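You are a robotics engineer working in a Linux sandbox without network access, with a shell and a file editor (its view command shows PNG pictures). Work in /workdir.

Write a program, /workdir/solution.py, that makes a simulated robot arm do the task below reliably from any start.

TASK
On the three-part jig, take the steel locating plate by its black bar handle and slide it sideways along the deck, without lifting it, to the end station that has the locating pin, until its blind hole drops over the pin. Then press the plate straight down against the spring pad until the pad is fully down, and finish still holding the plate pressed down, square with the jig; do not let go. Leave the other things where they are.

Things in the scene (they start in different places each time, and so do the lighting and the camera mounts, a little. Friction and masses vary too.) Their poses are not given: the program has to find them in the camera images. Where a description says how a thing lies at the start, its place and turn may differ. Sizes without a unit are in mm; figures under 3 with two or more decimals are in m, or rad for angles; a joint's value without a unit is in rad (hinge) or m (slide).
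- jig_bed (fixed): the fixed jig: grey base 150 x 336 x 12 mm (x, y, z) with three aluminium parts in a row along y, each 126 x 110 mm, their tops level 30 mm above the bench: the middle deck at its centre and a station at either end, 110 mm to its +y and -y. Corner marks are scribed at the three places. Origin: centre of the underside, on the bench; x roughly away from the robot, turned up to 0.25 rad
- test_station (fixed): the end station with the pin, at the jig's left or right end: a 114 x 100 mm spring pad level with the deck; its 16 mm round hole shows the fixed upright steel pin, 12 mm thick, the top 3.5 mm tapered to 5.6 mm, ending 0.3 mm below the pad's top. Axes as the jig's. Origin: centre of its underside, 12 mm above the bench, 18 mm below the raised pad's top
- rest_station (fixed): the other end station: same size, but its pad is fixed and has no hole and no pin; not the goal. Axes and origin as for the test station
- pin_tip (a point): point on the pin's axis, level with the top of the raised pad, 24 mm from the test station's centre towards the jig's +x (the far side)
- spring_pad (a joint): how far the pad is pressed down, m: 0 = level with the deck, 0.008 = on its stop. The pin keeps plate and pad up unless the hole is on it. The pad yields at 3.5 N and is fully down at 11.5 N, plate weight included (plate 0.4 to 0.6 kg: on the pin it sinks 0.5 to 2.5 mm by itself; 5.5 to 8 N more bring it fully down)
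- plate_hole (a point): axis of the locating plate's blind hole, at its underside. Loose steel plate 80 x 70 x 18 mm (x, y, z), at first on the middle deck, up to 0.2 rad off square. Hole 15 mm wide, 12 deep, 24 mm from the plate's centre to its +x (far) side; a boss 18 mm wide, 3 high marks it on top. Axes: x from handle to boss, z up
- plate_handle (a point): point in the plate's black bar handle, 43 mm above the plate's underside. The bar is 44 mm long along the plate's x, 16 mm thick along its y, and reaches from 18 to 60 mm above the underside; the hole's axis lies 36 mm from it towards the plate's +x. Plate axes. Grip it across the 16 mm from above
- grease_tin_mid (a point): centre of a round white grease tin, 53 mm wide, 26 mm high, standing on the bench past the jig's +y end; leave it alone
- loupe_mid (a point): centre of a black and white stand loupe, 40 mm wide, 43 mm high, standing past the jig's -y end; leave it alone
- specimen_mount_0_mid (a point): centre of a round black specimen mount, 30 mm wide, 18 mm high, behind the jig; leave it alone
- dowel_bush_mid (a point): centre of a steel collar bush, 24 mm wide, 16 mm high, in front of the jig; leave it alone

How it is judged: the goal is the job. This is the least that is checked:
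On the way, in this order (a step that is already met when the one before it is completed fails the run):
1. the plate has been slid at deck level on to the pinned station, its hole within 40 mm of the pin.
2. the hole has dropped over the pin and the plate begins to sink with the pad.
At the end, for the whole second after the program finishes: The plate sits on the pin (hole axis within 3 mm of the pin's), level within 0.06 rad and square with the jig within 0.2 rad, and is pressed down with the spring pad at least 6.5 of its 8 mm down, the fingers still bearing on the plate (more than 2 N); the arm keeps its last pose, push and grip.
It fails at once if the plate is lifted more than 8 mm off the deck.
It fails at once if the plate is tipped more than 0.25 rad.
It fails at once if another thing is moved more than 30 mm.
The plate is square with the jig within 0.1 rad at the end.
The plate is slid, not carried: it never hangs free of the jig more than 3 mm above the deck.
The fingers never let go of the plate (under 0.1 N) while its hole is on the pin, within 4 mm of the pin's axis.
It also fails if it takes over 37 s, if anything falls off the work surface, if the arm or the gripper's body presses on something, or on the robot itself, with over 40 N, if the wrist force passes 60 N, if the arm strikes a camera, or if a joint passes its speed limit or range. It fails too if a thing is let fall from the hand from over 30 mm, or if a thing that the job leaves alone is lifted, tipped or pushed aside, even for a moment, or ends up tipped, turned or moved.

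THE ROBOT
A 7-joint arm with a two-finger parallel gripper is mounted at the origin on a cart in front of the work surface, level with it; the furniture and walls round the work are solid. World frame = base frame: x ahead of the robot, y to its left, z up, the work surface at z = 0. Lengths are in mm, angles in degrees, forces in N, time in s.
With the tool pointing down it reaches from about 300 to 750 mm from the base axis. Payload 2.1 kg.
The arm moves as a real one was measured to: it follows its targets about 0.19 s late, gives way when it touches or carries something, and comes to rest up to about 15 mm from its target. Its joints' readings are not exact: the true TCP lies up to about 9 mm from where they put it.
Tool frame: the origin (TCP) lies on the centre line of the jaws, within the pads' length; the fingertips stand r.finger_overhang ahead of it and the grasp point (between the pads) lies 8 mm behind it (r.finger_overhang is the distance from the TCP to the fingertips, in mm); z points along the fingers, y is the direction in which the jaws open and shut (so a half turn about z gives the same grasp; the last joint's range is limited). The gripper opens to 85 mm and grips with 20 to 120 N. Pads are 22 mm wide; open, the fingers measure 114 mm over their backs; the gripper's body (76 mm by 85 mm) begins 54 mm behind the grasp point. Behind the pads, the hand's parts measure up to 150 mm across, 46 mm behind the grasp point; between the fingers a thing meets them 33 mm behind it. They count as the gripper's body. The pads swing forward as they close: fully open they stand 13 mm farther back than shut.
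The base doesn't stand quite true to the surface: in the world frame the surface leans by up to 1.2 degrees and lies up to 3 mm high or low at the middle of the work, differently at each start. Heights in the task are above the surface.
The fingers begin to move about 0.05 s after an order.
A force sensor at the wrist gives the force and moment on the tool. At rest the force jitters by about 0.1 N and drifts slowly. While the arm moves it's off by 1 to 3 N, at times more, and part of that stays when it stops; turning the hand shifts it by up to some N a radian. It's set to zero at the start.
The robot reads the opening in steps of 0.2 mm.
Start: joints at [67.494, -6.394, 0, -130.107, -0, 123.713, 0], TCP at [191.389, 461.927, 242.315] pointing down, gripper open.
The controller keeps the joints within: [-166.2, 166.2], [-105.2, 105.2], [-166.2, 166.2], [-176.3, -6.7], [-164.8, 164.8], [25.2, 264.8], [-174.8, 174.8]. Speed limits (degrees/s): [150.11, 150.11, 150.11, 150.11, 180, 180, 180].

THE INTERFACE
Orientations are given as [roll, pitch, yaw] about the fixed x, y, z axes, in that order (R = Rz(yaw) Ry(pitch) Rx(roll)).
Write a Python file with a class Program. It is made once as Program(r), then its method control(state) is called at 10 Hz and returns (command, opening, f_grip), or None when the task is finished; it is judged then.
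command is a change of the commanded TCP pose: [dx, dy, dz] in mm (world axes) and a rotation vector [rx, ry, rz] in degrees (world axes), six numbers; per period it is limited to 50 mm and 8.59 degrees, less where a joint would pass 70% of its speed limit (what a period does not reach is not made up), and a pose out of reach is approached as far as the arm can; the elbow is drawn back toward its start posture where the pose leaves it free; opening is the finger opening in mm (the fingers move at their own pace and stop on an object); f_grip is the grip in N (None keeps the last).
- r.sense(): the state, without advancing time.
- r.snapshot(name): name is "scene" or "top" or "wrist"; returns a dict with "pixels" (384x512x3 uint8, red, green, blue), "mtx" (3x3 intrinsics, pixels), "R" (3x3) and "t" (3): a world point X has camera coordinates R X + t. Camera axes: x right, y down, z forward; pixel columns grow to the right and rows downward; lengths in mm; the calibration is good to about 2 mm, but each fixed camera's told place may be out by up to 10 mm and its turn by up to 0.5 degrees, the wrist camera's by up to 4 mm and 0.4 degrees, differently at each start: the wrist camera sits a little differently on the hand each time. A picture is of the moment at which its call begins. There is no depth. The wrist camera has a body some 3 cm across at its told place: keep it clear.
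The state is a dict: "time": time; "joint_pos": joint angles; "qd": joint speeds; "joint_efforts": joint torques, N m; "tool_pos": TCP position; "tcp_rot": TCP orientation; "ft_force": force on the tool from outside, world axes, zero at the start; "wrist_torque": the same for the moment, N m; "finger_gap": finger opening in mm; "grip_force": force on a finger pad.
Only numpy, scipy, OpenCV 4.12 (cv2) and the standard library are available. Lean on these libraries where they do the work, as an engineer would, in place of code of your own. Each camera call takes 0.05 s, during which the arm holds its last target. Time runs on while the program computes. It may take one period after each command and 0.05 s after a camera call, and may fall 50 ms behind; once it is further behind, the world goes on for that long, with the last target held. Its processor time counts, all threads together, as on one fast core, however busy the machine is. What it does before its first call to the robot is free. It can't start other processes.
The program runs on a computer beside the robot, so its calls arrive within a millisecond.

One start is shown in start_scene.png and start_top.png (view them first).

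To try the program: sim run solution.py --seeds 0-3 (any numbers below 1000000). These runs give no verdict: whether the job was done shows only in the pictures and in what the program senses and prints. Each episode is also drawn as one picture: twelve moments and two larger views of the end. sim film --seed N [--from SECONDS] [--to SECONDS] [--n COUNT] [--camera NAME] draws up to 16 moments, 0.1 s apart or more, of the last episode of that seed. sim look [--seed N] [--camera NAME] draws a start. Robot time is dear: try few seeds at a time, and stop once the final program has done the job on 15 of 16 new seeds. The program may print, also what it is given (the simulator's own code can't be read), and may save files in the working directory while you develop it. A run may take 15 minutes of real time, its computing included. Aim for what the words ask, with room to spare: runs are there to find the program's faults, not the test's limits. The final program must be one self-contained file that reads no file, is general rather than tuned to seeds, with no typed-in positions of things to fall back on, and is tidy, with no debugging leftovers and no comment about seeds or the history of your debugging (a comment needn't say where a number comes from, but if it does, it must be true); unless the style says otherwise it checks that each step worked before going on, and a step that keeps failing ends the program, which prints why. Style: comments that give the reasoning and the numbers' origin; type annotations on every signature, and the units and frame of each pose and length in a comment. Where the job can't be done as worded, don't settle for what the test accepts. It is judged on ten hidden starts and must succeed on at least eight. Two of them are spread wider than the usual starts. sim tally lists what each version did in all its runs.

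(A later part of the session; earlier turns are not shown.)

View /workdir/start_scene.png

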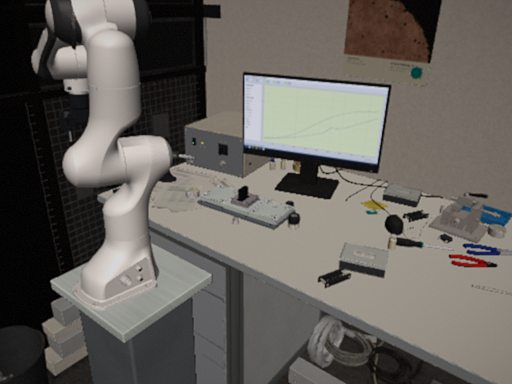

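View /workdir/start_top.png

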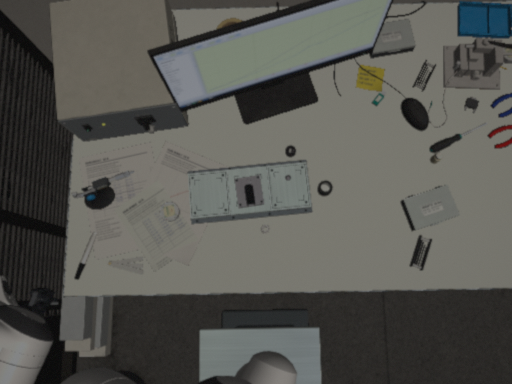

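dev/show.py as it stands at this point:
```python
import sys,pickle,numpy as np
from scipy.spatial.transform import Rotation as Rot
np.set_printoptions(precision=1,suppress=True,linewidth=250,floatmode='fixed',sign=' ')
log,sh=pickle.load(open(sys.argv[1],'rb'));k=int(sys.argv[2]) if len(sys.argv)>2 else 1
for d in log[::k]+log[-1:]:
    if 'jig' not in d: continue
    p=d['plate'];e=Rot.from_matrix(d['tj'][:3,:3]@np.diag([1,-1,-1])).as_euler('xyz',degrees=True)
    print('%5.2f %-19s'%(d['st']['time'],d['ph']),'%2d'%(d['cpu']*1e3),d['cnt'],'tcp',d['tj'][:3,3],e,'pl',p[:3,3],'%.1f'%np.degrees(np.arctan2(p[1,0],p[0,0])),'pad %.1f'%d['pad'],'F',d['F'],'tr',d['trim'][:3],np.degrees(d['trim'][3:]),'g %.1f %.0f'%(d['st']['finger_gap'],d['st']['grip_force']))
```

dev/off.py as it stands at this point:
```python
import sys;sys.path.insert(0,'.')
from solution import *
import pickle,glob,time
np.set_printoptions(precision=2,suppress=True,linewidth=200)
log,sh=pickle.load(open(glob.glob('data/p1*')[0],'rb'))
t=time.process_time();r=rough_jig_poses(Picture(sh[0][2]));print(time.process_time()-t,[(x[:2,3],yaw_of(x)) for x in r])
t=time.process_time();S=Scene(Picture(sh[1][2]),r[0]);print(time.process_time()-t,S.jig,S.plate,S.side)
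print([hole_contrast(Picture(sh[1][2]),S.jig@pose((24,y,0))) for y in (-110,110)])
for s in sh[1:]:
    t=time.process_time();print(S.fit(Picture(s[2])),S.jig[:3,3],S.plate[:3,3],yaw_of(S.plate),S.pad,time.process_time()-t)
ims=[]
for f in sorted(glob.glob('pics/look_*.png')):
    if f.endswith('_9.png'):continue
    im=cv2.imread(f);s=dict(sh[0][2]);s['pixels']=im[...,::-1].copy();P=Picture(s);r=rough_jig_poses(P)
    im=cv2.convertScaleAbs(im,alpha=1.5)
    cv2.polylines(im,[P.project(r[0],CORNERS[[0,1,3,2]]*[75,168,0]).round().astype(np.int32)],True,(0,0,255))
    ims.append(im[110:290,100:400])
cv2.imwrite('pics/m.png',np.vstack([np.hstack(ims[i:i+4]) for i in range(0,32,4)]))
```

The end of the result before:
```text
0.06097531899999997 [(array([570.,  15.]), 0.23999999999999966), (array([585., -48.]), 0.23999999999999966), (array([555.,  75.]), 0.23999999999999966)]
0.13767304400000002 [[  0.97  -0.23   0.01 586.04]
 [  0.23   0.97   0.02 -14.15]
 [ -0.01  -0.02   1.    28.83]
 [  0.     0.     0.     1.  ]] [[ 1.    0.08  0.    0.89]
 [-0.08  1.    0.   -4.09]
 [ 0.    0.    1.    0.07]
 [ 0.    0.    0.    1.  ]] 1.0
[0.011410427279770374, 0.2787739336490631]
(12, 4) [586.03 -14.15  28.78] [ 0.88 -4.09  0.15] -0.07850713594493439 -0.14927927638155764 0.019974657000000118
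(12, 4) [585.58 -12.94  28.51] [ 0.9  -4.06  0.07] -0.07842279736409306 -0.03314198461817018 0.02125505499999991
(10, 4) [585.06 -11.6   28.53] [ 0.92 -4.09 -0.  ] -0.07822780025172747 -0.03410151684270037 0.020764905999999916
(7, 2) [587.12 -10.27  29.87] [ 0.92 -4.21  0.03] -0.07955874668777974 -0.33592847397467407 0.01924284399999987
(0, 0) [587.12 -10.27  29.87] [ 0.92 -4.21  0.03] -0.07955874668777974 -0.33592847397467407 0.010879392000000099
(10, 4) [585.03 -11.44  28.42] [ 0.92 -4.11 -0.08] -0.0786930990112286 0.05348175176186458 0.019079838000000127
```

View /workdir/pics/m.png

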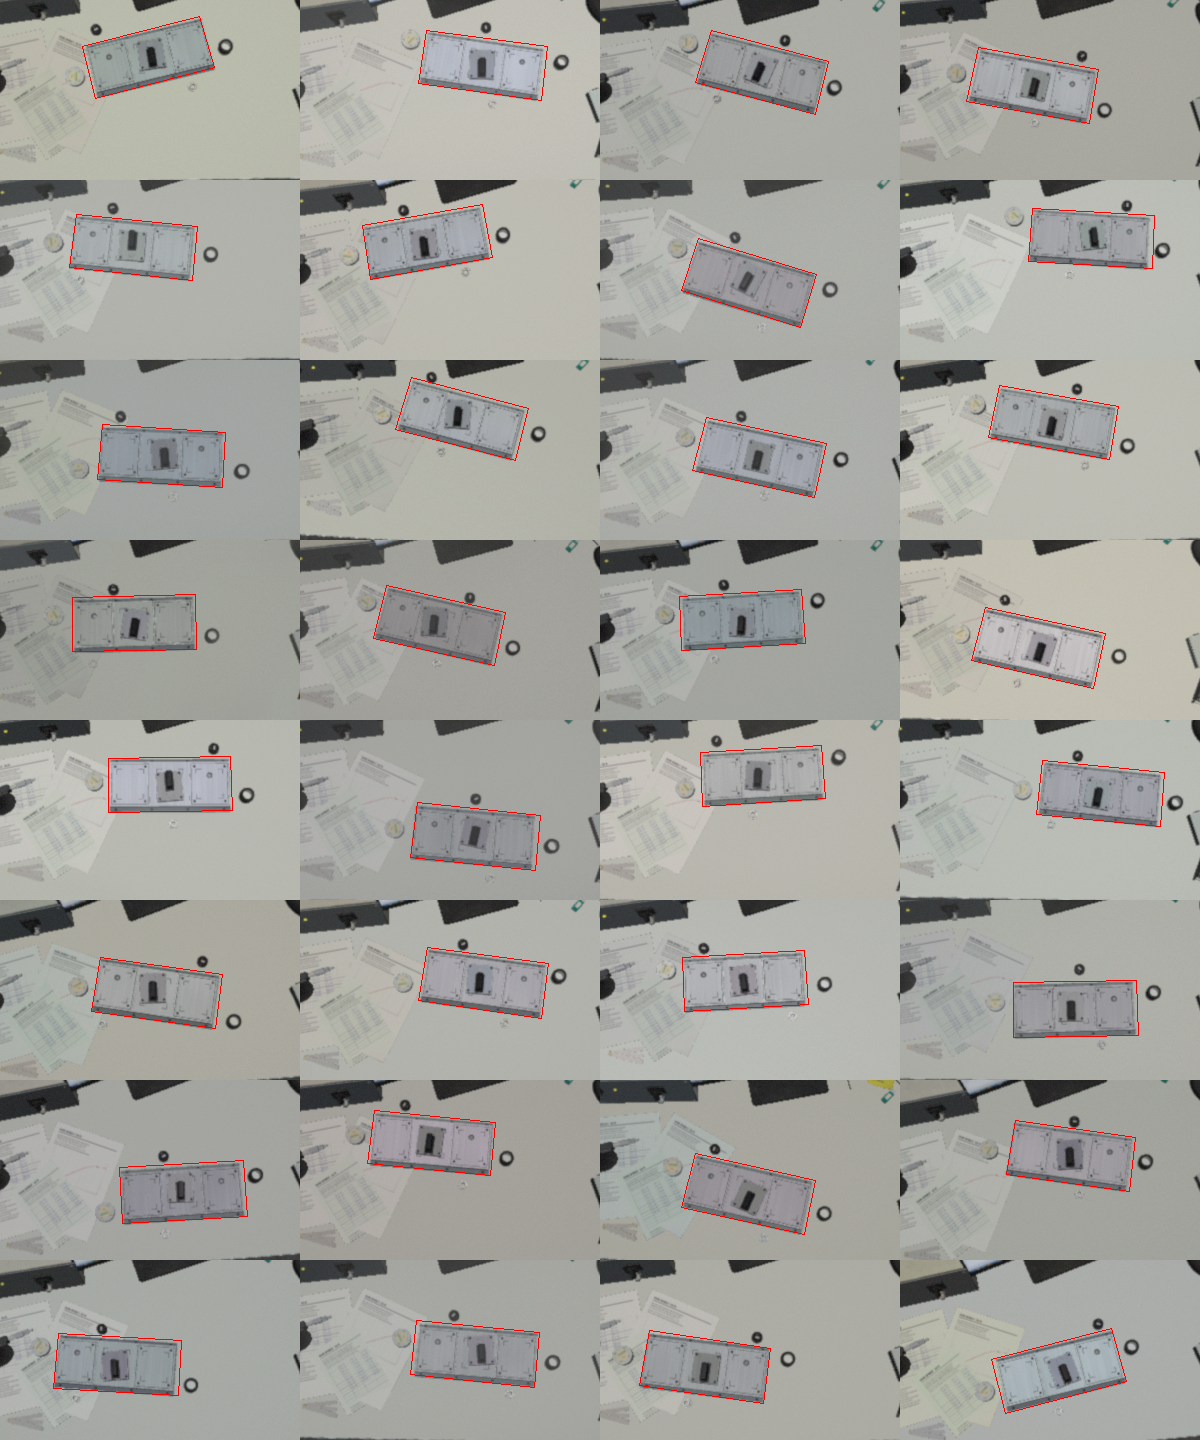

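```bash
cd /workdir; cat solution.py dev/wrap.py > dev/t.py; sim run dev/t.py --seeds 2; python3 dev/show.py $(ls -t data/run_* | head -1)
```

```text
seed 2: ran (21.1 s)
  peaks (forces smoothed over 0.04 s; joint_speed as a share of its limit): {'wrist_N': 16.52, 'joint_speed': 0.19}
  printed:
    Pressed: pad 8.0 mm down with 16 N, hole 0.9 mm off the pin, -0.001 rad off square
    data/run_214201068.pkl
seed 2 drawn, picture: /workdir/pics/film_3_2.png
1 run
 3.15 grasp:477           141 (12, 4) tcp [   5.3   10.1  167.3] [-0.4 -0.5  1.0] pl [-8.4 -1.6 -0.2] -1.8 pad 0.1 F [ 0.0  0.0  0.0] tr [ 0.0 -0.0  0.0] [ 0.0  0.0 -0.0] g 85.1 0
 3.35 grasp:477           24 (12, 4) tcp [   5.4   10.3  167.1] [-0.2 -0.5  0.9] pl [-8.4 -1.6 -0.0] -1.7 pad 0.1 F [-0.0 -0.3  0.2] tr [-0.1 -0.1  0.1] [-0.1 -0.0  0.0] g 79.5 0
 3.50 grasp:477           25 (12, 4) tcp [   5.2   10.7  166.6] [-0.1 -0.4  0.9] pl [-8.4 -1.6 -0.0] -1.8 pad 0.1 F [-0.1  0.0  0.3] tr [-0.4 -0.3 -0.5] [-0.2 -0.0  0.0] g 58.6 0
 3.65 grasp:477           22 (12, 4) tcp [   2.3   10.7  163.4] [-0.0  0.0  0.9] pl [-8.4 -1.6 -0.0] -1.8 pad -0.2 F [-0.0 -0.4  0.2] tr [-0.4 -0.9 -2.1] [-0.3 -0.2 -0.1] g 50.1 0
 3.80 grasp:477           24 (12, 4) tcp [ -0.7   9.0 155.3] [-0.1  0.2  0.8] pl [-8.4 -1.6 -0.0] -1.8 pad -0.0 F [-0.2  0.6  0.8] tr [-0.4 -1.4 -4.2] [-0.4 -0.3 -0.2] g 50.1 0
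 3.95 grasp:477           27 (12, 4) tcp [ -3.8   6.6 143.3] [-0.2  0.2  0.4] pl [-8.4 -1.6  0.0] -1.8 pad -0.0 F [ 0.3  0.5  0.3] tr [-0.5 -1.6 -5.9] [-0.4 -0.5 -0.4] g 50.1 0
 4.10 grasp:477           23 (12, 4) tcp [ -7.1   3.8 128.9] [-0.3  0.1 -0.0] pl [-8.4 -1.6 -0.0] -1.8 pad -0.1 F [-0.1 -0.3 -0.3] tr [-0.7 -1.4 -6.9] [-0.4 -0.7 -0.5] g 50.1 0
 4.25 grasp:477           27 (10, 4) tcp [-11.0   1.2 114.2] [-0.5  0.0 -0.5] pl [-8.4 -1.6  0.0] -1.8 pad -0.1 F [-0.1  0.3 -0.1] tr [-0.8 -0.9 -7.1] [-0.3 -0.8 -0.6] g 50.1 0
 4.40 grasp:477           29 (10, 4) tcp [-14.9  -1.0 101.0] [-0.7 -0.1 -1.0] pl [-8.4 -1.6  0.0] -1.8 pad -0.0 F [-1.1 -0.3 -0.6] tr [-0.7 -0.2 -6.4] [-0.1 -0.8 -0.7] g 50.1 0
 4.55 grasp:477           25 (10, 4) tcp [-18.4  -2.5  90.5] [-0.7 -0.1 -1.3] pl [-8.4 -1.7 -0.0] -1.8 pad -0.0 F [-0.5  0.3 -0.6] tr [-0.4  0.5 -5.3] [ 0.1 -0.8 -0.7] g 50.1 0
 4.70 grasp:477           23 (10, 3) tcp [-21.1  -3.4  83.5] [-0.7 -0.1 -1.5] pl [-8.4 -1.6 -0.1] -1.8 pad -0.0 F [-0.3 -0.3  0.2] tr [ 0.2  1.2 -3.8] [ 0.4 -0.9 -0.8] g 50.1 0
 4.85 grasp:477           26 (10, 3) tcp [-22.4  -3.6  80.8] [-0.6 -0.1 -1.6] pl [-8.4 -1.6  0.0] -1.8 pad -0.1 F [-0.3  0.2 -0.4] tr [ 0.9  1.9 -2.1] [ 0.6 -0.9 -0.8] g 50.1 0
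 5.00 grasp:477           20 (10, 3) tcp [-22.3  -3.2  80.5] [-0.5 -0.1 -1.6] pl [-8.4 -1.6 -0.0] -1.8 pad -0.1 F [-0.3 -0.0 -0.4] tr [ 1.7  2.4 -0.3] [ 0.8 -0.9 -0.9] g 50.1 0
 5.15 grasp:477           23 (10, 3) tcp [-22.5  -2.7  80.3] [-0.4 -0.1 -1.7] pl [-8.4 -1.6  0.0] -1.8 pad -0.0 F [-0.3 -0.2 -0.2] tr [ 2.4  2.7  1.6] [ 0.9 -0.9 -0.9] g 50.1 0
 5.30 grasp:477           23 (10, 4) tcp [-22.5  -2.2  80.2] [-0.2 -0.0 -1.8] pl [-8.3 -1.8 -0.2] -1.9 pad -0.1 F [-0.4  0.1 -0.3] tr [ 3.1  2.9  3.5] [ 1.0 -0.9 -0.9] g 50.1 0
 5.45 grasp:477           26 (10, 4) tcp [-21.5  -1.6  80.9] [-0.1 -0.1 -1.8] pl [-8.4 -1.6 -0.0] -1.8 pad 0.0 F [-0.4 -0.1 -0.1] tr [ 3.5  2.9  5.2] [ 1.0 -0.8 -0.9] g 50.1 0
 5.60 grasp:477           20 (10, 4) tcp [-19.8  -1.0  82.2] [ 0.1 -0.3 -1.8] pl [-8.4 -1.6  0.1] -1.8 pad -0.1 F [-0.5  0.4  0.1] tr [ 3.3  2.9  6.4] [ 1.0 -0.7 -0.9] g 50.1 0
 5.75 grasp:479           45 (10, 4) tcp [-18.4  -0.5  83.4] [ 0.2 -0.4 -1.8] pl [-8.4 -1.6  0.0] -1.8 pad -0.0 F [-0.0 -0.2 -0.1] tr [ 2.5  2.8  7.3] [ 1.0 -0.6 -0.8] g 50.1 0
 5.95 grasp:479           24 (10, 4) tcp [-17.3  -0.1  84.8] [ 0.3 -0.6 -1.8] pl [-8.4 -1.6 -0.0] -1.8 pad -0.0 F [-0.5 -0.0 -0.2] tr [ 1.1  2.6  7.8] [ 0.9 -0.3 -0.8] g 50.1 0
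 6.10 grasp:479           25 (10, 4) tcp [-17.2   0.1  85.1] [ 0.4 -0.6 -1.9] pl [-8.4 -1.6 -0.0] -1.8 pad -0.0 F [-0.3  0.1  0.0] tr [-0.0  2.4  7.6] [ 0.8 -0.1 -0.8] g 50.1 0
 6.25 grasp:479           21 (10, 4) tcp [-17.3   0.5  85.0] [ 0.5 -0.5 -1.9] pl [-8.4 -1.6 -0.1] -1.7 pad 0.0 F [-0.2 -0.1 -0.1] tr [-1.1  2.0  6.2] [ 0.7  0.1 -0.7] g 50.1 0
 6.40 grasp:479           25 (10, 4) tcp [-18.2   0.6  84.3] [ 0.5 -0.4 -1.9] pl [-8.3 -1.6 -0.2] -1.7 pad -0.1 F [-0.4 -0.2 -0.1] tr [-2.0  1.6  3.2] [ 0.5  0.3 -0.7] g 50.1 0
 6.55 grasp:479           26 (10, 4) tcp [-20.9   0.1  80.3] [ 0.5  0.0 -1.9] pl [-8.3 -1.6 -0.1] -1.7 pad -0.0 F [ 0.3  0.1 -0.0] tr [-1.8  1.1 -0.7] [ 0.4  0.3 -0.6] g 50.1 0
 6.70 grasp:479           14 (10, 4) tcp [-24.1  -0.8  72.2] [ 0.3  0.7 -1.9] pl [-8.3 -1.6 -0.0] -1.8 pad -0.1 F [-0.0  0.6 -0.6] tr [-0.7  0.7 -4.2] [ 0.2  0.1 -0.6] g 50.1 0
 6.85 grasp:479           20 (10, 4) tcp [-24.8  -1.5  61.4] [ 0.1  0.9 -1.9] pl [-8.4 -1.7  0.0] -1.8 pad -0.0 F [ 0.2  0.1  0.3] tr [ 0.8  0.5 -6.5] [ 0.1 -0.2 -0.6] g 50.1 0
 7.00 grasp:479           21 (10, 4) tcp [-24.1  -1.9  50.0] [-0.1  0.9 -1.9] pl [-8.3 -1.7 -0.1] -1.9 pad -0.1 F [ 0.5  0.1 -0.2] tr [ 2.1  0.5 -7.1] [ 0.1 -0.5 -0.5] g 50.1 0
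 7.15 grasp:479           27 (8, 4) tcp [-22.8  -2.0  40.2] [-0.2  0.6 -1.9] pl [-8.3 -1.7 -0.1] -1.9 pad -0.0 F [ 0.6  0.2  0.2] tr [ 2.9  0.6 -6.3] [ 0.1 -0.7 -0.5] g 50.1 0
 7.30 grasp:479           25 (7, 4) tcp [-21.7  -1.7  33.7] [-0.2  0.4 -1.9] pl [-8.3 -1.7 -0.1] -1.9 pad -0.1 F [-0.0  0.0  0.1] tr [ 3.3  0.6 -4.5] [ 0.1 -0.8 -0.5] g 50.1 0
 7.45 grasp:479           30 (7, 4) tcp [-20.7  -1.3  31.3] [-0.1  0.1 -1.8] pl [-8.3 -1.7 -0.1] -1.8 pad -0.0 F [-0.2 -0.0 -0.3] tr [ 3.4  0.6 -2.2] [ 0.1 -0.9 -0.5] g 50.1 0
 7.60 grasp:479           26 (7, 4) tcp [-20.0  -0.8  31.4] [-0.0  0.0 -1.8] pl [-8.3 -1.6 -0.1] -1.8 pad -0.0 F [-0.2  0.0  0.1] tr [ 3.3  0.4 -0.0] [ 0.1 -0.9 -0.4] g 50.1 0
 7.75 grasp:479           20 (7, 4) tcp [-19.9  -0.7  31.4] [ 0.1 -0.0 -1.8] pl [-8.3 -1.6 -0.1] -1.7 pad -0.1 F [-0.4  0.0 -0.2] tr [ 3.1  0.3  2.1] [ 0.1 -0.9 -0.4] g 50.1 0
 7.90 grasp:479           25 (7, 4) tcp [-20.0  -0.7  31.4] [ 0.1  0.0 -1.9] pl [-8.3 -1.6 -0.1] -1.8 pad -0.1 F [-0.5 -0.1 -0.2] tr [ 2.9  0.1  4.3] [ 0.1 -0.9 -0.4] g 50.1 0
 8.05 grasp:479           29 (7, 4) tcp [-19.6  -0.5  32.1] [ 0.2 -0.0 -1.9] pl [-8.3 -1.6 -0.1] -1.7 pad -0.1 F [-0.3  0.1 -0.0] tr [ 2.6 -0.1  6.2] [ 0.0 -0.8 -0.3] g 50.1 0
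 8.20 grasp:479           23 (7, 3) tcp [-18.8  -0.2  34.0] [ 0.3 -0.2 -1.9] pl [-8.4 -1.7 -0.0] -1.9 pad -0.1 F [-0.2 -0.1  0.1] tr [ 2.0 -0.4  7.6] [-0.1 -0.7 -0.3] g 50.1 0
 8.35 grasp:479           24 (7, 3) tcp [-17.6  -0.0  36.2] [ 0.3 -0.5 -1.9] pl [-8.3 -1.7 -0.1] -1.9 pad -0.0 F [-0.2  0.2 -0.1] tr [ 1.0 -0.6  8.1] [-0.1 -0.6 -0.3] g 50.1 0
 8.50 grasp:479           31 (7, 3) tcp [-16.9  -0.1  37.9] [ 0.3 -0.6 -1.8] pl [-8.4 -1.7 -0.0] -1.9 pad -0.1 F [ 0.0 -0.2 -0.3] tr [-0.2 -0.7  8.1] [-0.2 -0.3 -0.3] g 50.1 0
 8.65 grasp:479           25 (7, 3) tcp [-16.4  -0.2  38.7] [ 0.3 -0.7 -1.8] pl [-8.4 -1.8 -0.1] -2.0 pad 0.0 F [-0.1 -0.1 -0.2] tr [-1.5 -0.8  7.9] [-0.2 -0.1 -0.3] g 50.1 0
 8.80 grasp:479           24 (7, 3) tcp [-16.4  -0.4  38.8] [ 0.2 -0.8 -1.8] pl [-8.4 -1.8 -0.0] -2.0 pad -0.1 F [-0.2 -0.0 -0.2] tr [-2.9 -0.8  7.6] [-0.2  0.2 -0.3] g 50.1 0
 8.95 grasp:479           22 (7, 3) tcp [-16.4  -0.4  38.8] [ 0.1 -0.7 -1.8] pl [-8.4 -1.8 -0.1] -2.0 pad -0.0 F [-0.2  0.0 -0.3] tr [-4.2 -0.8  7.3] [-0.2  0.4 -0.3] g 50.1 0
 9.10 grasp:479           23 (7, 3) tcp [-16.8  -0.6  38.6] [ 0.1 -0.7 -1.8] pl [-8.4 -1.8 -0.1] -2.0 pad -0.1 F [-0.3 -0.0 -0.1] tr [-5.4 -0.8  7.1] [-0.2  0.7 -0.3] g 50.1 0
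 9.25 grasp:479           25 (7, 3) tcp [-17.8  -0.8  38.3] [ 0.1 -0.5 -1.8] pl [-8.4 -1.8 -0.1] -2.1 pad -0.1 F [-0.1  0.2 -0.2] tr [-6.3 -0.8  7.0] [-0.2  0.8 -0.3] g 50.1 0
 9.40 grasp:479           31 (8, 4) tcp [-18.8  -0.9  37.9] [ 0.0 -0.2 -1.8] pl [-8.3 -1.6 -0.0] -1.8 pad -0.0 F [-0.2  0.2  0.1] tr [-6.8 -0.8  7.1] [-0.2  0.9 -0.3] g 50.1 0
 9.55 grasp:485           28 (8, 4) tcp [-19.7  -1.1  37.6] [ 0.0 -0.0 -1.8] pl [-8.3 -1.6 -0.1] -1.8 pad -0.0 F [ 0.0  0.0  0.0] tr [-6.8 -0.8  7.1] [-0.2  0.9 -0.3] g 50.1 0
 9.70 grasp:485            0 (8, 4) tcp [-20.0  -1.2  37.5] [ 0.0  0.0 -1.8] pl [-8.3 -1.6 -0.1] -1.8 pad -0.0 F [ 0.0 -0.1  0.1] tr [-6.8 -0.8  7.1] [-0.2  0.9 -0.3] g 44.1 0
 9.80 grasp:485            0 (8, 4) tcp [-20.0  -1.2  37.4] [ 0.0  0.1 -1.8] pl [-8.3 -1.6 -0.1] -1.8 pad -0.0 F [ 0.0 -0.1  0.1] tr [-6.8 -0.8  7.1] [-0.2  0.9 -0.3] g 29.2 0
 9.90 grasp:485            0 (8, 4) tcp [-20.1  -1.2  37.4] [ 0.0  0.1 -1.8] pl [-8.3 -1.6 -0.1] -1.8 pad -0.0 F [-0.1 -0.0  0.2] tr [-6.8 -0.8  7.1] [-0.2  0.9 -0.3] g 22.4 0
10.00 grasp:485            0 (8, 4) tcp [-20.1  -1.2  37.4] [ 0.0  0.1 -1.8] pl [-8.3 -1.6 -0.1] -1.8 pad -0.0 F [-0.2  0.0  0.2] tr [-6.8 -0.8  7.1] [-0.2  0.9 -0.3] g 18.2 0
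10.10 grasp:485            0 (8, 4) tcp [-20.0  -1.5  37.6] [-0.0  0.1 -1.8] pl [-8.3 -1.6 -0.1] -1.8 pad -0.0 F [ 0.6  0.2 -4.1] tr [-6.8 -0.8  7.1] [-0.2  0.9 -0.3] g 15.3 58
10.20 grasp:485            1 (8, 4) tcp [-20.3  -1.5  37.6] [-0.0  0.1 -1.8] pl [-8.3 -1.6 -0.1] -1.8 pad -0.0 F [ 0.2 -0.1 -0.8] tr [-6.8 -0.8  7.1] [-0.2  0.9 -0.3] g 14.9 79
10.30 slide_on_to_pin:515 49 (8, 2) tcp [-20.3  -1.6  37.7] [-0.0  0.1 -1.8] pl [-8.5 -1.0  0.0] -1.9 pad -0.1 F [ 0.0 -0.1  0.2] tr [-6.8 -0.8  6.8] [-0.2  0.9 -0.3] g 14.9 79
10.50 slide_on_to_pin:515 20 (8, 2) tcp [-20.3  -1.6  37.7] [-0.0  0.1 -1.8] pl [-8.5 -1.0 -0.0] -1.9 pad -0.1 F [ 0.1 -0.0  0.3] tr [-6.8 -0.8  6.4] [-0.2  0.8 -0.3] g 14.9 79
10.65 slide_on_to_pin:515 21 (8, 2) tcp [-20.3  -1.6  37.7] [-0.0  0.1 -1.8] pl [-8.5 -1.0  0.0] -1.9 pad -0.1 F [ 0.0 -0.1  0.7] tr [-6.8 -0.7  6.2] [-0.2  0.8 -0.3] g 14.9 79
10.80 slide_on_to_pin:515 27 (8, 2) tcp [-20.3  -1.6  37.7] [-0.0  0.1 -1.8] pl [-8.5 -1.0  0.0] -1.9 pad -0.1 F [ 0.1 -0.8  1.0] tr [-6.6 -0.2  6.0] [-0.2  0.8 -0.3] g 14.9 79
10.95 slide_on_to_pin:515 24 (8, 2) tcp [-20.3  -1.5  37.6] [-0.1  0.1 -1.8] pl [-8.5 -1.0  0.0] -2.0 pad -0.0 F [ 0.4 -1.5  1.1] tr [-6.3  0.8  5.9] [-0.2  0.8 -0.3] g 14.9 79
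11.10 slide_on_to_pin:515 21 (8, 2) tcp [-20.5  -0.2  37.6] [-0.1  0.1 -1.8] pl [-8.8  0.3  0.0] -2.0 pad -0.0 F [-0.1 -1.5  1.2] tr [-5.8  2.1  5.9] [-0.1  0.7 -0.2] g 14.9 79
11.25 slide_on_to_pin:515 23 (7, 2) tcp [-21.2   2.6  37.6] [-0.1  0.1 -1.7] pl [-9.4  3.1  0.0] -1.9 pad -0.0 F [-0.1 -1.6  1.2] tr [-5.0  3.5  5.8] [-0.1  0.7 -0.2] g 14.9 79
11.40 slide_on_to_pin:515 22 (8, 2) tcp [-22.0   6.3  37.6] [-0.0  0.1 -1.6] pl [-10.2   6.8  -0.0] -1.8 pad -0.1 F [ 0.2 -1.8  1.6] tr [-3.9  4.6  5.9] [-0.1  0.7 -0.1] g 14.9 79
11.55 slide_on_to_pin:515 21 (8, 2) tcp [-22.9  10.6  37.6] [ 0.0  0.1 -1.5] pl [-11.0  11.2  -0.1] -1.7 pad -0.0 F [ 0.2 -1.2  0.4] tr [-2.4  5.5  5.6] [-0.1  0.6 -0.1] g 14.9 79
11.70 slide_on_to_pin:515 25 (8, 2) tcp [-23.9  15.7  37.7] [ 0.1  0.1 -1.4] pl [-12.1  16.3   0.0] -1.7 pad -0.0 F [ 0.0 -0.5 -1.5] tr [-0.6  6.1  4.8] [-0.2  0.6 -0.1] g 14.9 78
11.85 slide_on_to_pin:515 27 (7, 2) tcp [-24.9  21.4  37.8] [ 0.2  0.1 -1.3] pl [-13.1  22.0   0.1] -1.6 pad -0.1 F [ 0.3 -1.1 -2.1] tr [ 1.6  6.2  3.8] [-0.3  0.6 -0.1] g 14.9 78
12.00 slide_on_to_pin:515 21 (7, 2) tcp [-24.6  27.2  37.7] [ 0.3  0.1 -1.2] pl [-12.8  27.9   0.0] -1.5 pad -0.1 F [-0.3 -0.9 -1.5] tr [ 3.8  6.0  3.1] [-0.4  0.6 -0.1] g 14.9 78
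12.15 slide_on_to_pin:515 22 (6, 2) tcp [-23.0  32.8  37.7] [ 0.2  0.1 -1.0] pl [-11.2  33.5   0.0] -1.3 pad -0.1 F [-0.3 -0.3 -1.7] tr [ 5.6  5.7  2.2] [-0.5  0.6 -0.1] g 14.9 78
12.30 slide_on_to_pin:515 22 (6, 2) tcp [-20.6  38.0  37.6] [ 0.1  0.0 -0.9] pl [-8.8 38.7 -0.0] -1.1 pad -0.1 F [-0.3 -1.0 -0.7] tr [ 6.7  5.6  1.6] [-0.5  0.6 -0.1] g 14.9 78
12.45 slide_on_to_pin:515 21 (6, 2) tcp [-18.1  43.6  37.7] [ 0.0 -0.0 -0.8] pl [-6.3 44.3  0.0] -1.0 pad -0.1 F [-0.3 -1.0 -0.2] tr [ 7.2  5.6  1.2] [-0.5  0.6 -0.2] g 14.9 79
12.60 slide_on_to_pin:515 24 (8, 2) tcp [-15.8  49.2  37.7] [-0.0 -0.0 -0.8] pl [-4.1 49.9  0.0] -1.0 pad -0.1 F [-0.7 -1.5 -0.1] tr [ 7.0  5.7  0.7] [-0.5  0.6 -0.2] g 14.9 79
12.75 slide_on_to_pin:515 26 (8, 2) tcp [-14.2  54.7  37.7] [-0.0 -0.1 -0.8] pl [-2.4 55.4 -0.0] -1.0 pad -0.1 F [ 0.2 -0.9  0.8] tr [ 6.5  5.9  0.6] [-0.5  0.6 -0.2] g 14.9 79
12.90 slide_on_to_pin:515 22 (7, 2) tcp [-13.2  60.1  37.7] [ 0.0 -0.1 -0.7] pl [-1.5 60.9  0.0] -0.9 pad -0.1 F [-0.6 -0.9  0.5] tr [ 5.8  6.2  0.3] [-0.5  0.6 -0.2] g 14.9 79
13.05 slide_on_to_pin:515 22 (7, 2) tcp [-12.8  65.6  37.7] [ 0.0 -0.1 -0.6] pl [-1.1 66.4  0.0] -0.8 pad -0.1 F [-0.1 -0.8  0.9] tr [ 5.1  6.5  0.1] [-0.5  0.6 -0.2] g 14.9 79
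13.20 slide_on_to_pin:515 22 (7, 2) tcp [-12.8  71.2  37.7] [ 0.0 -0.1 -0.5] pl [-1.0 72.0  0.0] -0.7 pad -0.1 F [ 0.2 -1.4  0.6] tr [ 4.5  6.7 -0.1] [-0.5  0.7 -0.2] g 14.9 79
13.35 slide_on_to_pin:515 25 (6, 2) tcp [-12.9  76.8  37.7] [ 0.0 -0.1 -0.4] pl [-1.1 77.5  0.1] -0.6 pad -0.1 F [-0.0 -1.0  0.3] tr [ 4.1  6.8 -0.4] [-0.5  0.7 -0.2] g 14.9 79
13.50 slide_on_to_pin:515 30 (6, 2) tcp [-13.1  82.0  37.7] [ 0.0 -0.1 -0.3] pl [-1.3 82.8  0.1] -0.5 pad -0.1 F [ 0.1 -1.1  1.0] tr [ 3.8  6.7 -0.6] [-0.5  0.7 -0.2] g 14.9 79
13.65 slide_on_to_pin:515 23 (6, 2) tcp [-13.1  86.9  37.7] [ 0.0 -0.1 -0.2] pl [-1.3 87.7 -0.0] -0.4 pad -0.0 F [ 0.1 -1.4  1.5] tr [ 3.6  6.6 -0.6] [-0.5  0.7 -0.2] g 14.9 79
13.80 slide_on_to_pin:515 21 (6, 2) tcp [-13.0  91.4  37.7] [ 0.0 -0.1 -0.2] pl [-1.2 92.2 -0.0] -0.3 pad -0.0 F [-0.2 -1.5  1.3] tr [ 3.5  6.5 -0.6] [-0.5  0.8 -0.1] g 14.9 79
13.95 slide_on_to_pin:515 20 (6, 2) tcp [-12.8  95.4  37.4] [ 0.0 -0.0 -0.1] pl [-1.0 96.3 -0.3] -0.3 pad 0.3 F [-0.0 -0.9  0.1] tr [ 3.5  6.3 -1.0] [-0.5  0.8 -0.1] g 14.9 79
14.10 slide_on_to_pin:515 22 (4, 2) tcp [-12.5  98.9  37.3] [ 0.1 -0.0 -0.0] pl [-0.7 99.7 -0.4] -0.3 pad 0.3 F [ 0.3 -1.3  1.1] tr [ 3.4  6.3 -1.2] [-0.6  0.8 -0.1] g 14.9 79
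14.25 slide_on_to_pin:515 24 (4, 2) tcp [-12.1 102.0  37.3] [ 0.1 -0.0  0.1] pl [ -0.3 102.9  -0.4] -0.2 pad 0.3 F [-0.3 -1.2  1.1] tr [ 3.3  6.2 -1.3] [-0.6  0.8 -0.1] g 14.9 79
14.40 slide_on_to_pin:515 22 (4, 2) tcp [-12.0 104.9  36.8] [ 0.1 -0.0  0.1] pl [ -0.2 105.8  -0.9] -0.1 pad 0.9 F [ 0.3 -1.3 -1.0] tr [ 3.3  6.1 -1.9] [-0.6  0.8 -0.1] g 14.9 78
14.55 slide_on_to_pin:515 28 (4, 2) tcp [-12.0 107.8  35.1] [ 0.0  0.0  0.2] pl [ -0.2 108.7  -2.5] -0.0 pad 2.6 F [-0.7 -1.2  0.1] tr [ 3.2  5.7 -2.3] [-0.6  0.8 -0.1] g 14.9 79
14.70 slide_on_to_pin:515 23 (4, 2) tcp [-11.7 109.7  35.2] [ 0.0 -0.0  0.2] pl [  0.1 110.6  -2.5] 0.0 pad 2.5 F [-0.2 -1.0  0.9] tr [ 3.0  5.2 -2.5] [-0.6  0.8 -0.1] g 14.9 79
14.85 slide_on_to_pin:515 19 (4, 2) tcp [-11.5 110.5  35.2] [ 0.0  0.0  0.2] pl [  0.3 111.5  -2.5] 0.0 pad 2.5 F [-0.4 -1.2  0.5] tr [ 2.8  4.7 -2.8] [-0.6  0.8 -0.1] g 14.9 79
15.00 slide_on_to_pin:515 24 (4, 2) tcp [-11.4 110.6  35.0] [ 0.0  0.0  0.3] pl [  0.4 111.6  -2.7] 0.0 pad 2.7 F [-0.5 -1.0  0.8] tr [ 2.6  4.2 -3.0] [-0.7  0.8 -0.1] g 14.9 79
15.15 slide_on_to_pin:515 25 (4, 2) tcp [-11.4 110.6  34.9] [ 0.0  0.0  0.3] pl [  0.4 111.6  -2.7] 0.0 pad 2.8 F [-0.5 -1.0  0.9] tr [ 2.4  3.7 -3.1] [-0.7  0.8 -0.1] g 14.9 79
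15.30 slide_on_to_pin:515 29 (4, 2) tcp [-11.4 110.6  34.9] [ 0.0  0.0  0.3] pl [  0.4 111.6  -2.7] 0.0 pad 2.8 F [-0.4 -1.0  0.8] tr [ 2.1  3.2 -3.3] [-0.7  0.8 -0.1] g 14.9 79
15.45 slide_on_to_pin:515 25 (4, 2) tcp [-11.4 110.6  34.9] [ 0.0  0.0  0.3] pl [  0.4 111.6  -2.7] 0.1 pad 2.8 F [-0.3 -1.0  0.9] tr [ 1.9  2.8 -3.5] [-0.7  0.8 -0.2] g 14.9 79
15.60 slide_on_to_pin:515 26 (4, 2) tcp [-11.4 110.7  34.9] [ 0.0  0.0  0.3] pl [  0.4 111.6  -2.8] 0.0 pad 2.9 F [-0.4 -1.0  0.9] tr [ 1.7  2.3 -3.6] [-0.7  0.8 -0.2] g 14.9 79
15.75 slide_on_to_pin:515 22 (4, 2) tcp [-11.4 110.7  34.8] [ 0.0  0.0  0.3] pl [  0.4 111.6  -2.8] 0.1 pad 2.9 F [-0.3 -0.9  0.9] tr [ 1.5  1.8 -3.8] [-0.7  0.7 -0.2] g 14.9 79
15.90 slide_on_to_pin:515 24 (4, 2) tcp [-11.4 110.6  34.9] [ 0.0  0.0  0.3] pl [  0.4 111.6  -2.8] 0.0 pad 2.9 F [-0.1 -0.8  0.9] tr [ 1.2  1.3 -4.0] [-0.7  0.7 -0.2] g 14.9 79
16.05 slide_on_to_pin:515 18 (4, 2) tcp [-11.4 110.6  34.8] [ 0.0  0.1  0.3] pl [  0.4 111.6  -2.8] 0.0 pad 2.8 F [-0.1 -0.8  0.9] tr [ 1.0  0.8 -4.1] [-0.7  0.7 -0.2] g 14.9 79
16.20 slide_on_to_pin:515 25 (4, 2) tcp [-11.4 110.6  34.8] [ 0.0  0.0  0.3] pl [  0.4 111.6  -2.8] 0.0 pad 2.9 F [ 0.0 -0.7  1.0] tr [ 0.8  0.3 -4.3] [-0.7  0.7 -0.2] g 14.9 79
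16.35 slide_on_to_pin:515 27 (4, 2) tcp [-11.4 110.7  34.8] [ 0.0  0.0  0.3] pl [  0.4 111.6  -2.8] 0.1 pad 2.9 F [ 0.2 -0.7  1.0] tr [ 0.6 -0.2 -4.4] [-0.7  0.7 -0.2] g 14.9 79
16.50 slide_on_to_pin:515 23 (4, 2) tcp [-11.4 110.6  34.9] [ 0.0  0.0  0.3] pl [  0.4 111.6  -2.8] 0.0 pad 2.8 F [ 0.3 -0.6  0.9] tr [ 0.4 -0.7 -4.6] [-0.7  0.7 -0.3] g 14.9 79
16.65 slide_on_to_pin:515 26 (4, 2) tcp [-11.4 110.6  34.8] [ 0.0  0.0  0.3] pl [  0.4 111.6  -2.8] 0.0 pad 2.9 F [ 0.1 -0.4  1.0] tr [ 0.1 -1.2 -4.7] [-0.7  0.7 -0.3] g 14.9 79
16.80 slide_on_to_pin:517 43 (4, 2) tcp [-11.4 110.6  34.8] [ 0.0  0.0  0.3] pl [  0.4 111.6  -2.8] 0.0 pad 2.9 F [ 0.3 -0.2  1.0] tr [-0.1 -1.7 -5.5] [-0.8  0.6 -0.3] g 14.9 79
17.00 slide_on_to_pin:517 24 (4, 2) tcp [-11.4 110.6  34.9] [ 0.0  0.0  0.3] pl [  0.4 111.6  -2.8] 0.0 pad 2.8 F [ 0.3 -0.1  1.0] tr [-0.4 -2.3 -6.6] [-0.8  0.6 -0.3] g 14.9 79
17.15 press:532           41 (4, 2) tcp [-11.5 110.6  34.6] [ 0.0  0.0  0.3] pl [  0.4 111.6  -3.1] 0.0 pad 3.1 F [ 0.8  0.6  1.0] tr [-0.6 -2.8 -8.3] [-0.8  0.6 -0.3] g 14.9 79
17.35 press:532           20 (4, 2) tcp [-11.5 110.5  34.5] [ 0.0  0.1  0.3] pl [  0.3 111.5  -3.2] 0.0 pad 3.2 F [ 0.9  1.0  1.3] tr [ -0.8  -3.4 -10.4] [-0.8  0.6 -0.3] g 14.9 79
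17.50 press:532           27 (4, 2) tcp [-11.6 110.5  34.1] [-0.0  0.1  0.3] pl [  0.1 111.4  -3.5] 0.0 pad 3.5 F [ 1.1  0.9  1.5] tr [ -0.9  -3.9 -12.1] [-0.8  0.6 -0.3] g 14.9 79
17.65 press:532           27 (4, 2) tcp [-11.9 110.2  33.4] [-0.0  0.2  0.2] pl [ -0.1 111.2  -4.2] 0.0 pad 4.2 F [ 1.1  1.0  2.5] tr [ -1.0  -4.2 -13.7] [-0.8  0.5 -0.3] g 14.9 79
17.80 press:532           24 (4, 2) tcp [-12.0 110.0  32.9] [-0.0  0.2  0.2] pl [ -0.2 111.0  -4.6] 0.0 pad 4.7 F [ 1.0  1.2  2.9] tr [ -0.9  -4.6 -15.3] [-0.8  0.4 -0.4] g 14.9 79
17.95 press:532           26 (4, 2) tcp [-12.0 110.0  32.5] [-0.0  0.2  0.2] pl [ -0.2 111.0  -5.1] 0.0 pad 5.1 F [ 0.6  1.3  3.3] tr [ -0.9  -4.9 -16.9] [-0.8  0.4 -0.4] g 14.9 79
18.10 press:532           22 (4, 2) tcp [-12.0 110.0  31.9] [-0.0  0.2  0.2] pl [ -0.2 111.0  -5.7] 0.0 pad 5.7 F [ 0.2  1.6  4.0] tr [ -0.9  -5.2 -18.5] [-0.8  0.3 -0.4] g 14.9 79
18.25 press:532           25 (4, 2) tcp [-12.0 110.0  31.1] [-0.1  0.2  0.2] pl [ -0.3 111.0  -6.5] 0.0 pad 6.5 F [-0.2  1.5  5.0] tr [ -0.9  -5.6 -20.2] [-0.8  0.2 -0.4] g 14.9 79
18.40 press:532           28 (4, 2) tcp [-12.0 110.0  30.5] [-0.0  0.2  0.2] pl [ -0.2 111.0  -7.0] 0.0 pad 7.1 F [-0.8  1.4  5.5] tr [ -0.8  -5.9 -21.8] [-0.8  0.2 -0.4] g 14.9 79
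18.55 press:532           25 (4, 2) tcp [-12.0 110.0  29.7] [-0.0  0.2  0.2] pl [ -0.2 111.0  -7.8] 0.0 pad 7.9 F [-1.4  1.6  5.9] tr [ -0.8  -6.2 -23.4] [-0.8  0.1 -0.4] g 14.9 79
18.70 press:532           25 (4, 2) tcp [-12.0 110.0  29.7] [-0.0  0.2  0.2] pl [ -0.2 111.0  -7.8] 0.0 pad 7.9 F [-2.2  1.0  7.9] tr [ -0.8  -6.5 -25.0] [-0.8  0.0 -0.4] g 14.9 80
18.85 press:532           20 (4, 2) tcp [-12.0 110.0  29.7] [-0.0  0.2  0.2] pl [ -0.2 111.0  -7.9] 0.0 pad 8.0 F [-2.7  1.0  9.3] tr [ -0.7  -6.9 -26.6] [-0.8 -0.0 -0.4] g 14.9 80
19.00 press:532           20 (4, 2) tcp [-12.0 110.0  29.7] [-0.0  0.2  0.2] pl [ -0.2 111.0  -7.8] 0.0 pad 7.9 F [-3.5  0.9 10.9] tr [ -0.7  -7.2 -28.3] [-0.8 -0.1 -0.4] g 14.9 80
19.15 press:532           25 (4, 2) tcp [-11.6 109.9  29.7] [-0.0  0.1  0.2] pl [  0.2 110.9  -7.8] -0.0 pad 7.9 F [-3.2  1.0 11.7] tr [ -0.8  -7.5 -29.7] [-0.8 -0.1 -0.4] g 14.9 80
19.30 press:532           25 (4, 2) tcp [-11.4 109.8  29.7] [ 0.0  0.1  0.2] pl [  0.3 110.8  -7.8] -0.1 pad 7.9 F [-3.5  1.0 13.0] tr [ -1.0  -7.7 -30.8] [-0.8 -0.1 -0.4] g 14.9 80
19.45 press:532           21 (4, 2) tcp [-11.3 109.8  29.7] [ 0.0  0.0  0.2] pl [  0.5 110.8  -7.9] -0.0 pad 7.9 F [-3.8  1.0 14.2] tr [ -1.2  -7.9 -31.5] [-0.8 -0.1 -0.4] g 14.9 81
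19.60 press:532           19 (4, 2) tcp [-11.2 109.8  29.7] [ 0.1 -0.0  0.2] pl [  0.6 110.7  -7.9] -0.1 pad 7.9 F [-4.1  0.9 15.0] tr [ -1.4  -8.1 -32.1] [-0.9 -0.1 -0.4] g 14.9 81
19.75 end                 22 (4, 2) tcp [-11.2 109.7  29.6] [ 0.1 -0.0  0.2] pl [  0.6 110.7  -8.0] -0.0 pad 8.0 F [-4.3  0.9 15.7] tr [ -1.4  -8.1 -32.1] [-0.9 -0.1 -0.4] g 14.9 81
19.75 end                 22 (4, 2) tcp [-11.2 109.7  29.6] [ 0.1 -0.0  0.2] pl [  0.6 110.7  -8.0] -0.0 pad 8.0 F [-4.3  0.9 15.7] tr [ -1.4  -8.1 -32.1] [-0.9 -0.1 -0.4] g 14.9 81
```

View /workdir/pics/film_3_2.png

```bash
cd /workdir; cat > dev/ims.py <<'E'
import sys,pickle,numpy as np,cv2
log,sh=pickle.load(open(sys.argv[1],'rb'))
ts=np.array([s[0] for s in sh]);ims=[]
for t in sys.argv[2:]:
    s=sh[np.argmin(abs(ts-float(t)))];im=s[2]['pixels'][...,::-1].copy();cv2.putText(im,'%.2f'%s[0],(5,20),0,.6,(0,0,255));ims.append(im)
cv2.imwrite('pics/m.png',cv2.resize(np.vstack([np.hstack(ims[i:i+2]) for i in range(0,len(ims),2)]),None,fx=1.5,fy=1.5,interpolation=cv2.INTER_CUBIC))
E
python3 dev/ims.py data/run_214201068.pkl 7.6 10.5 13 20
```

View /workdir/pics/m.png

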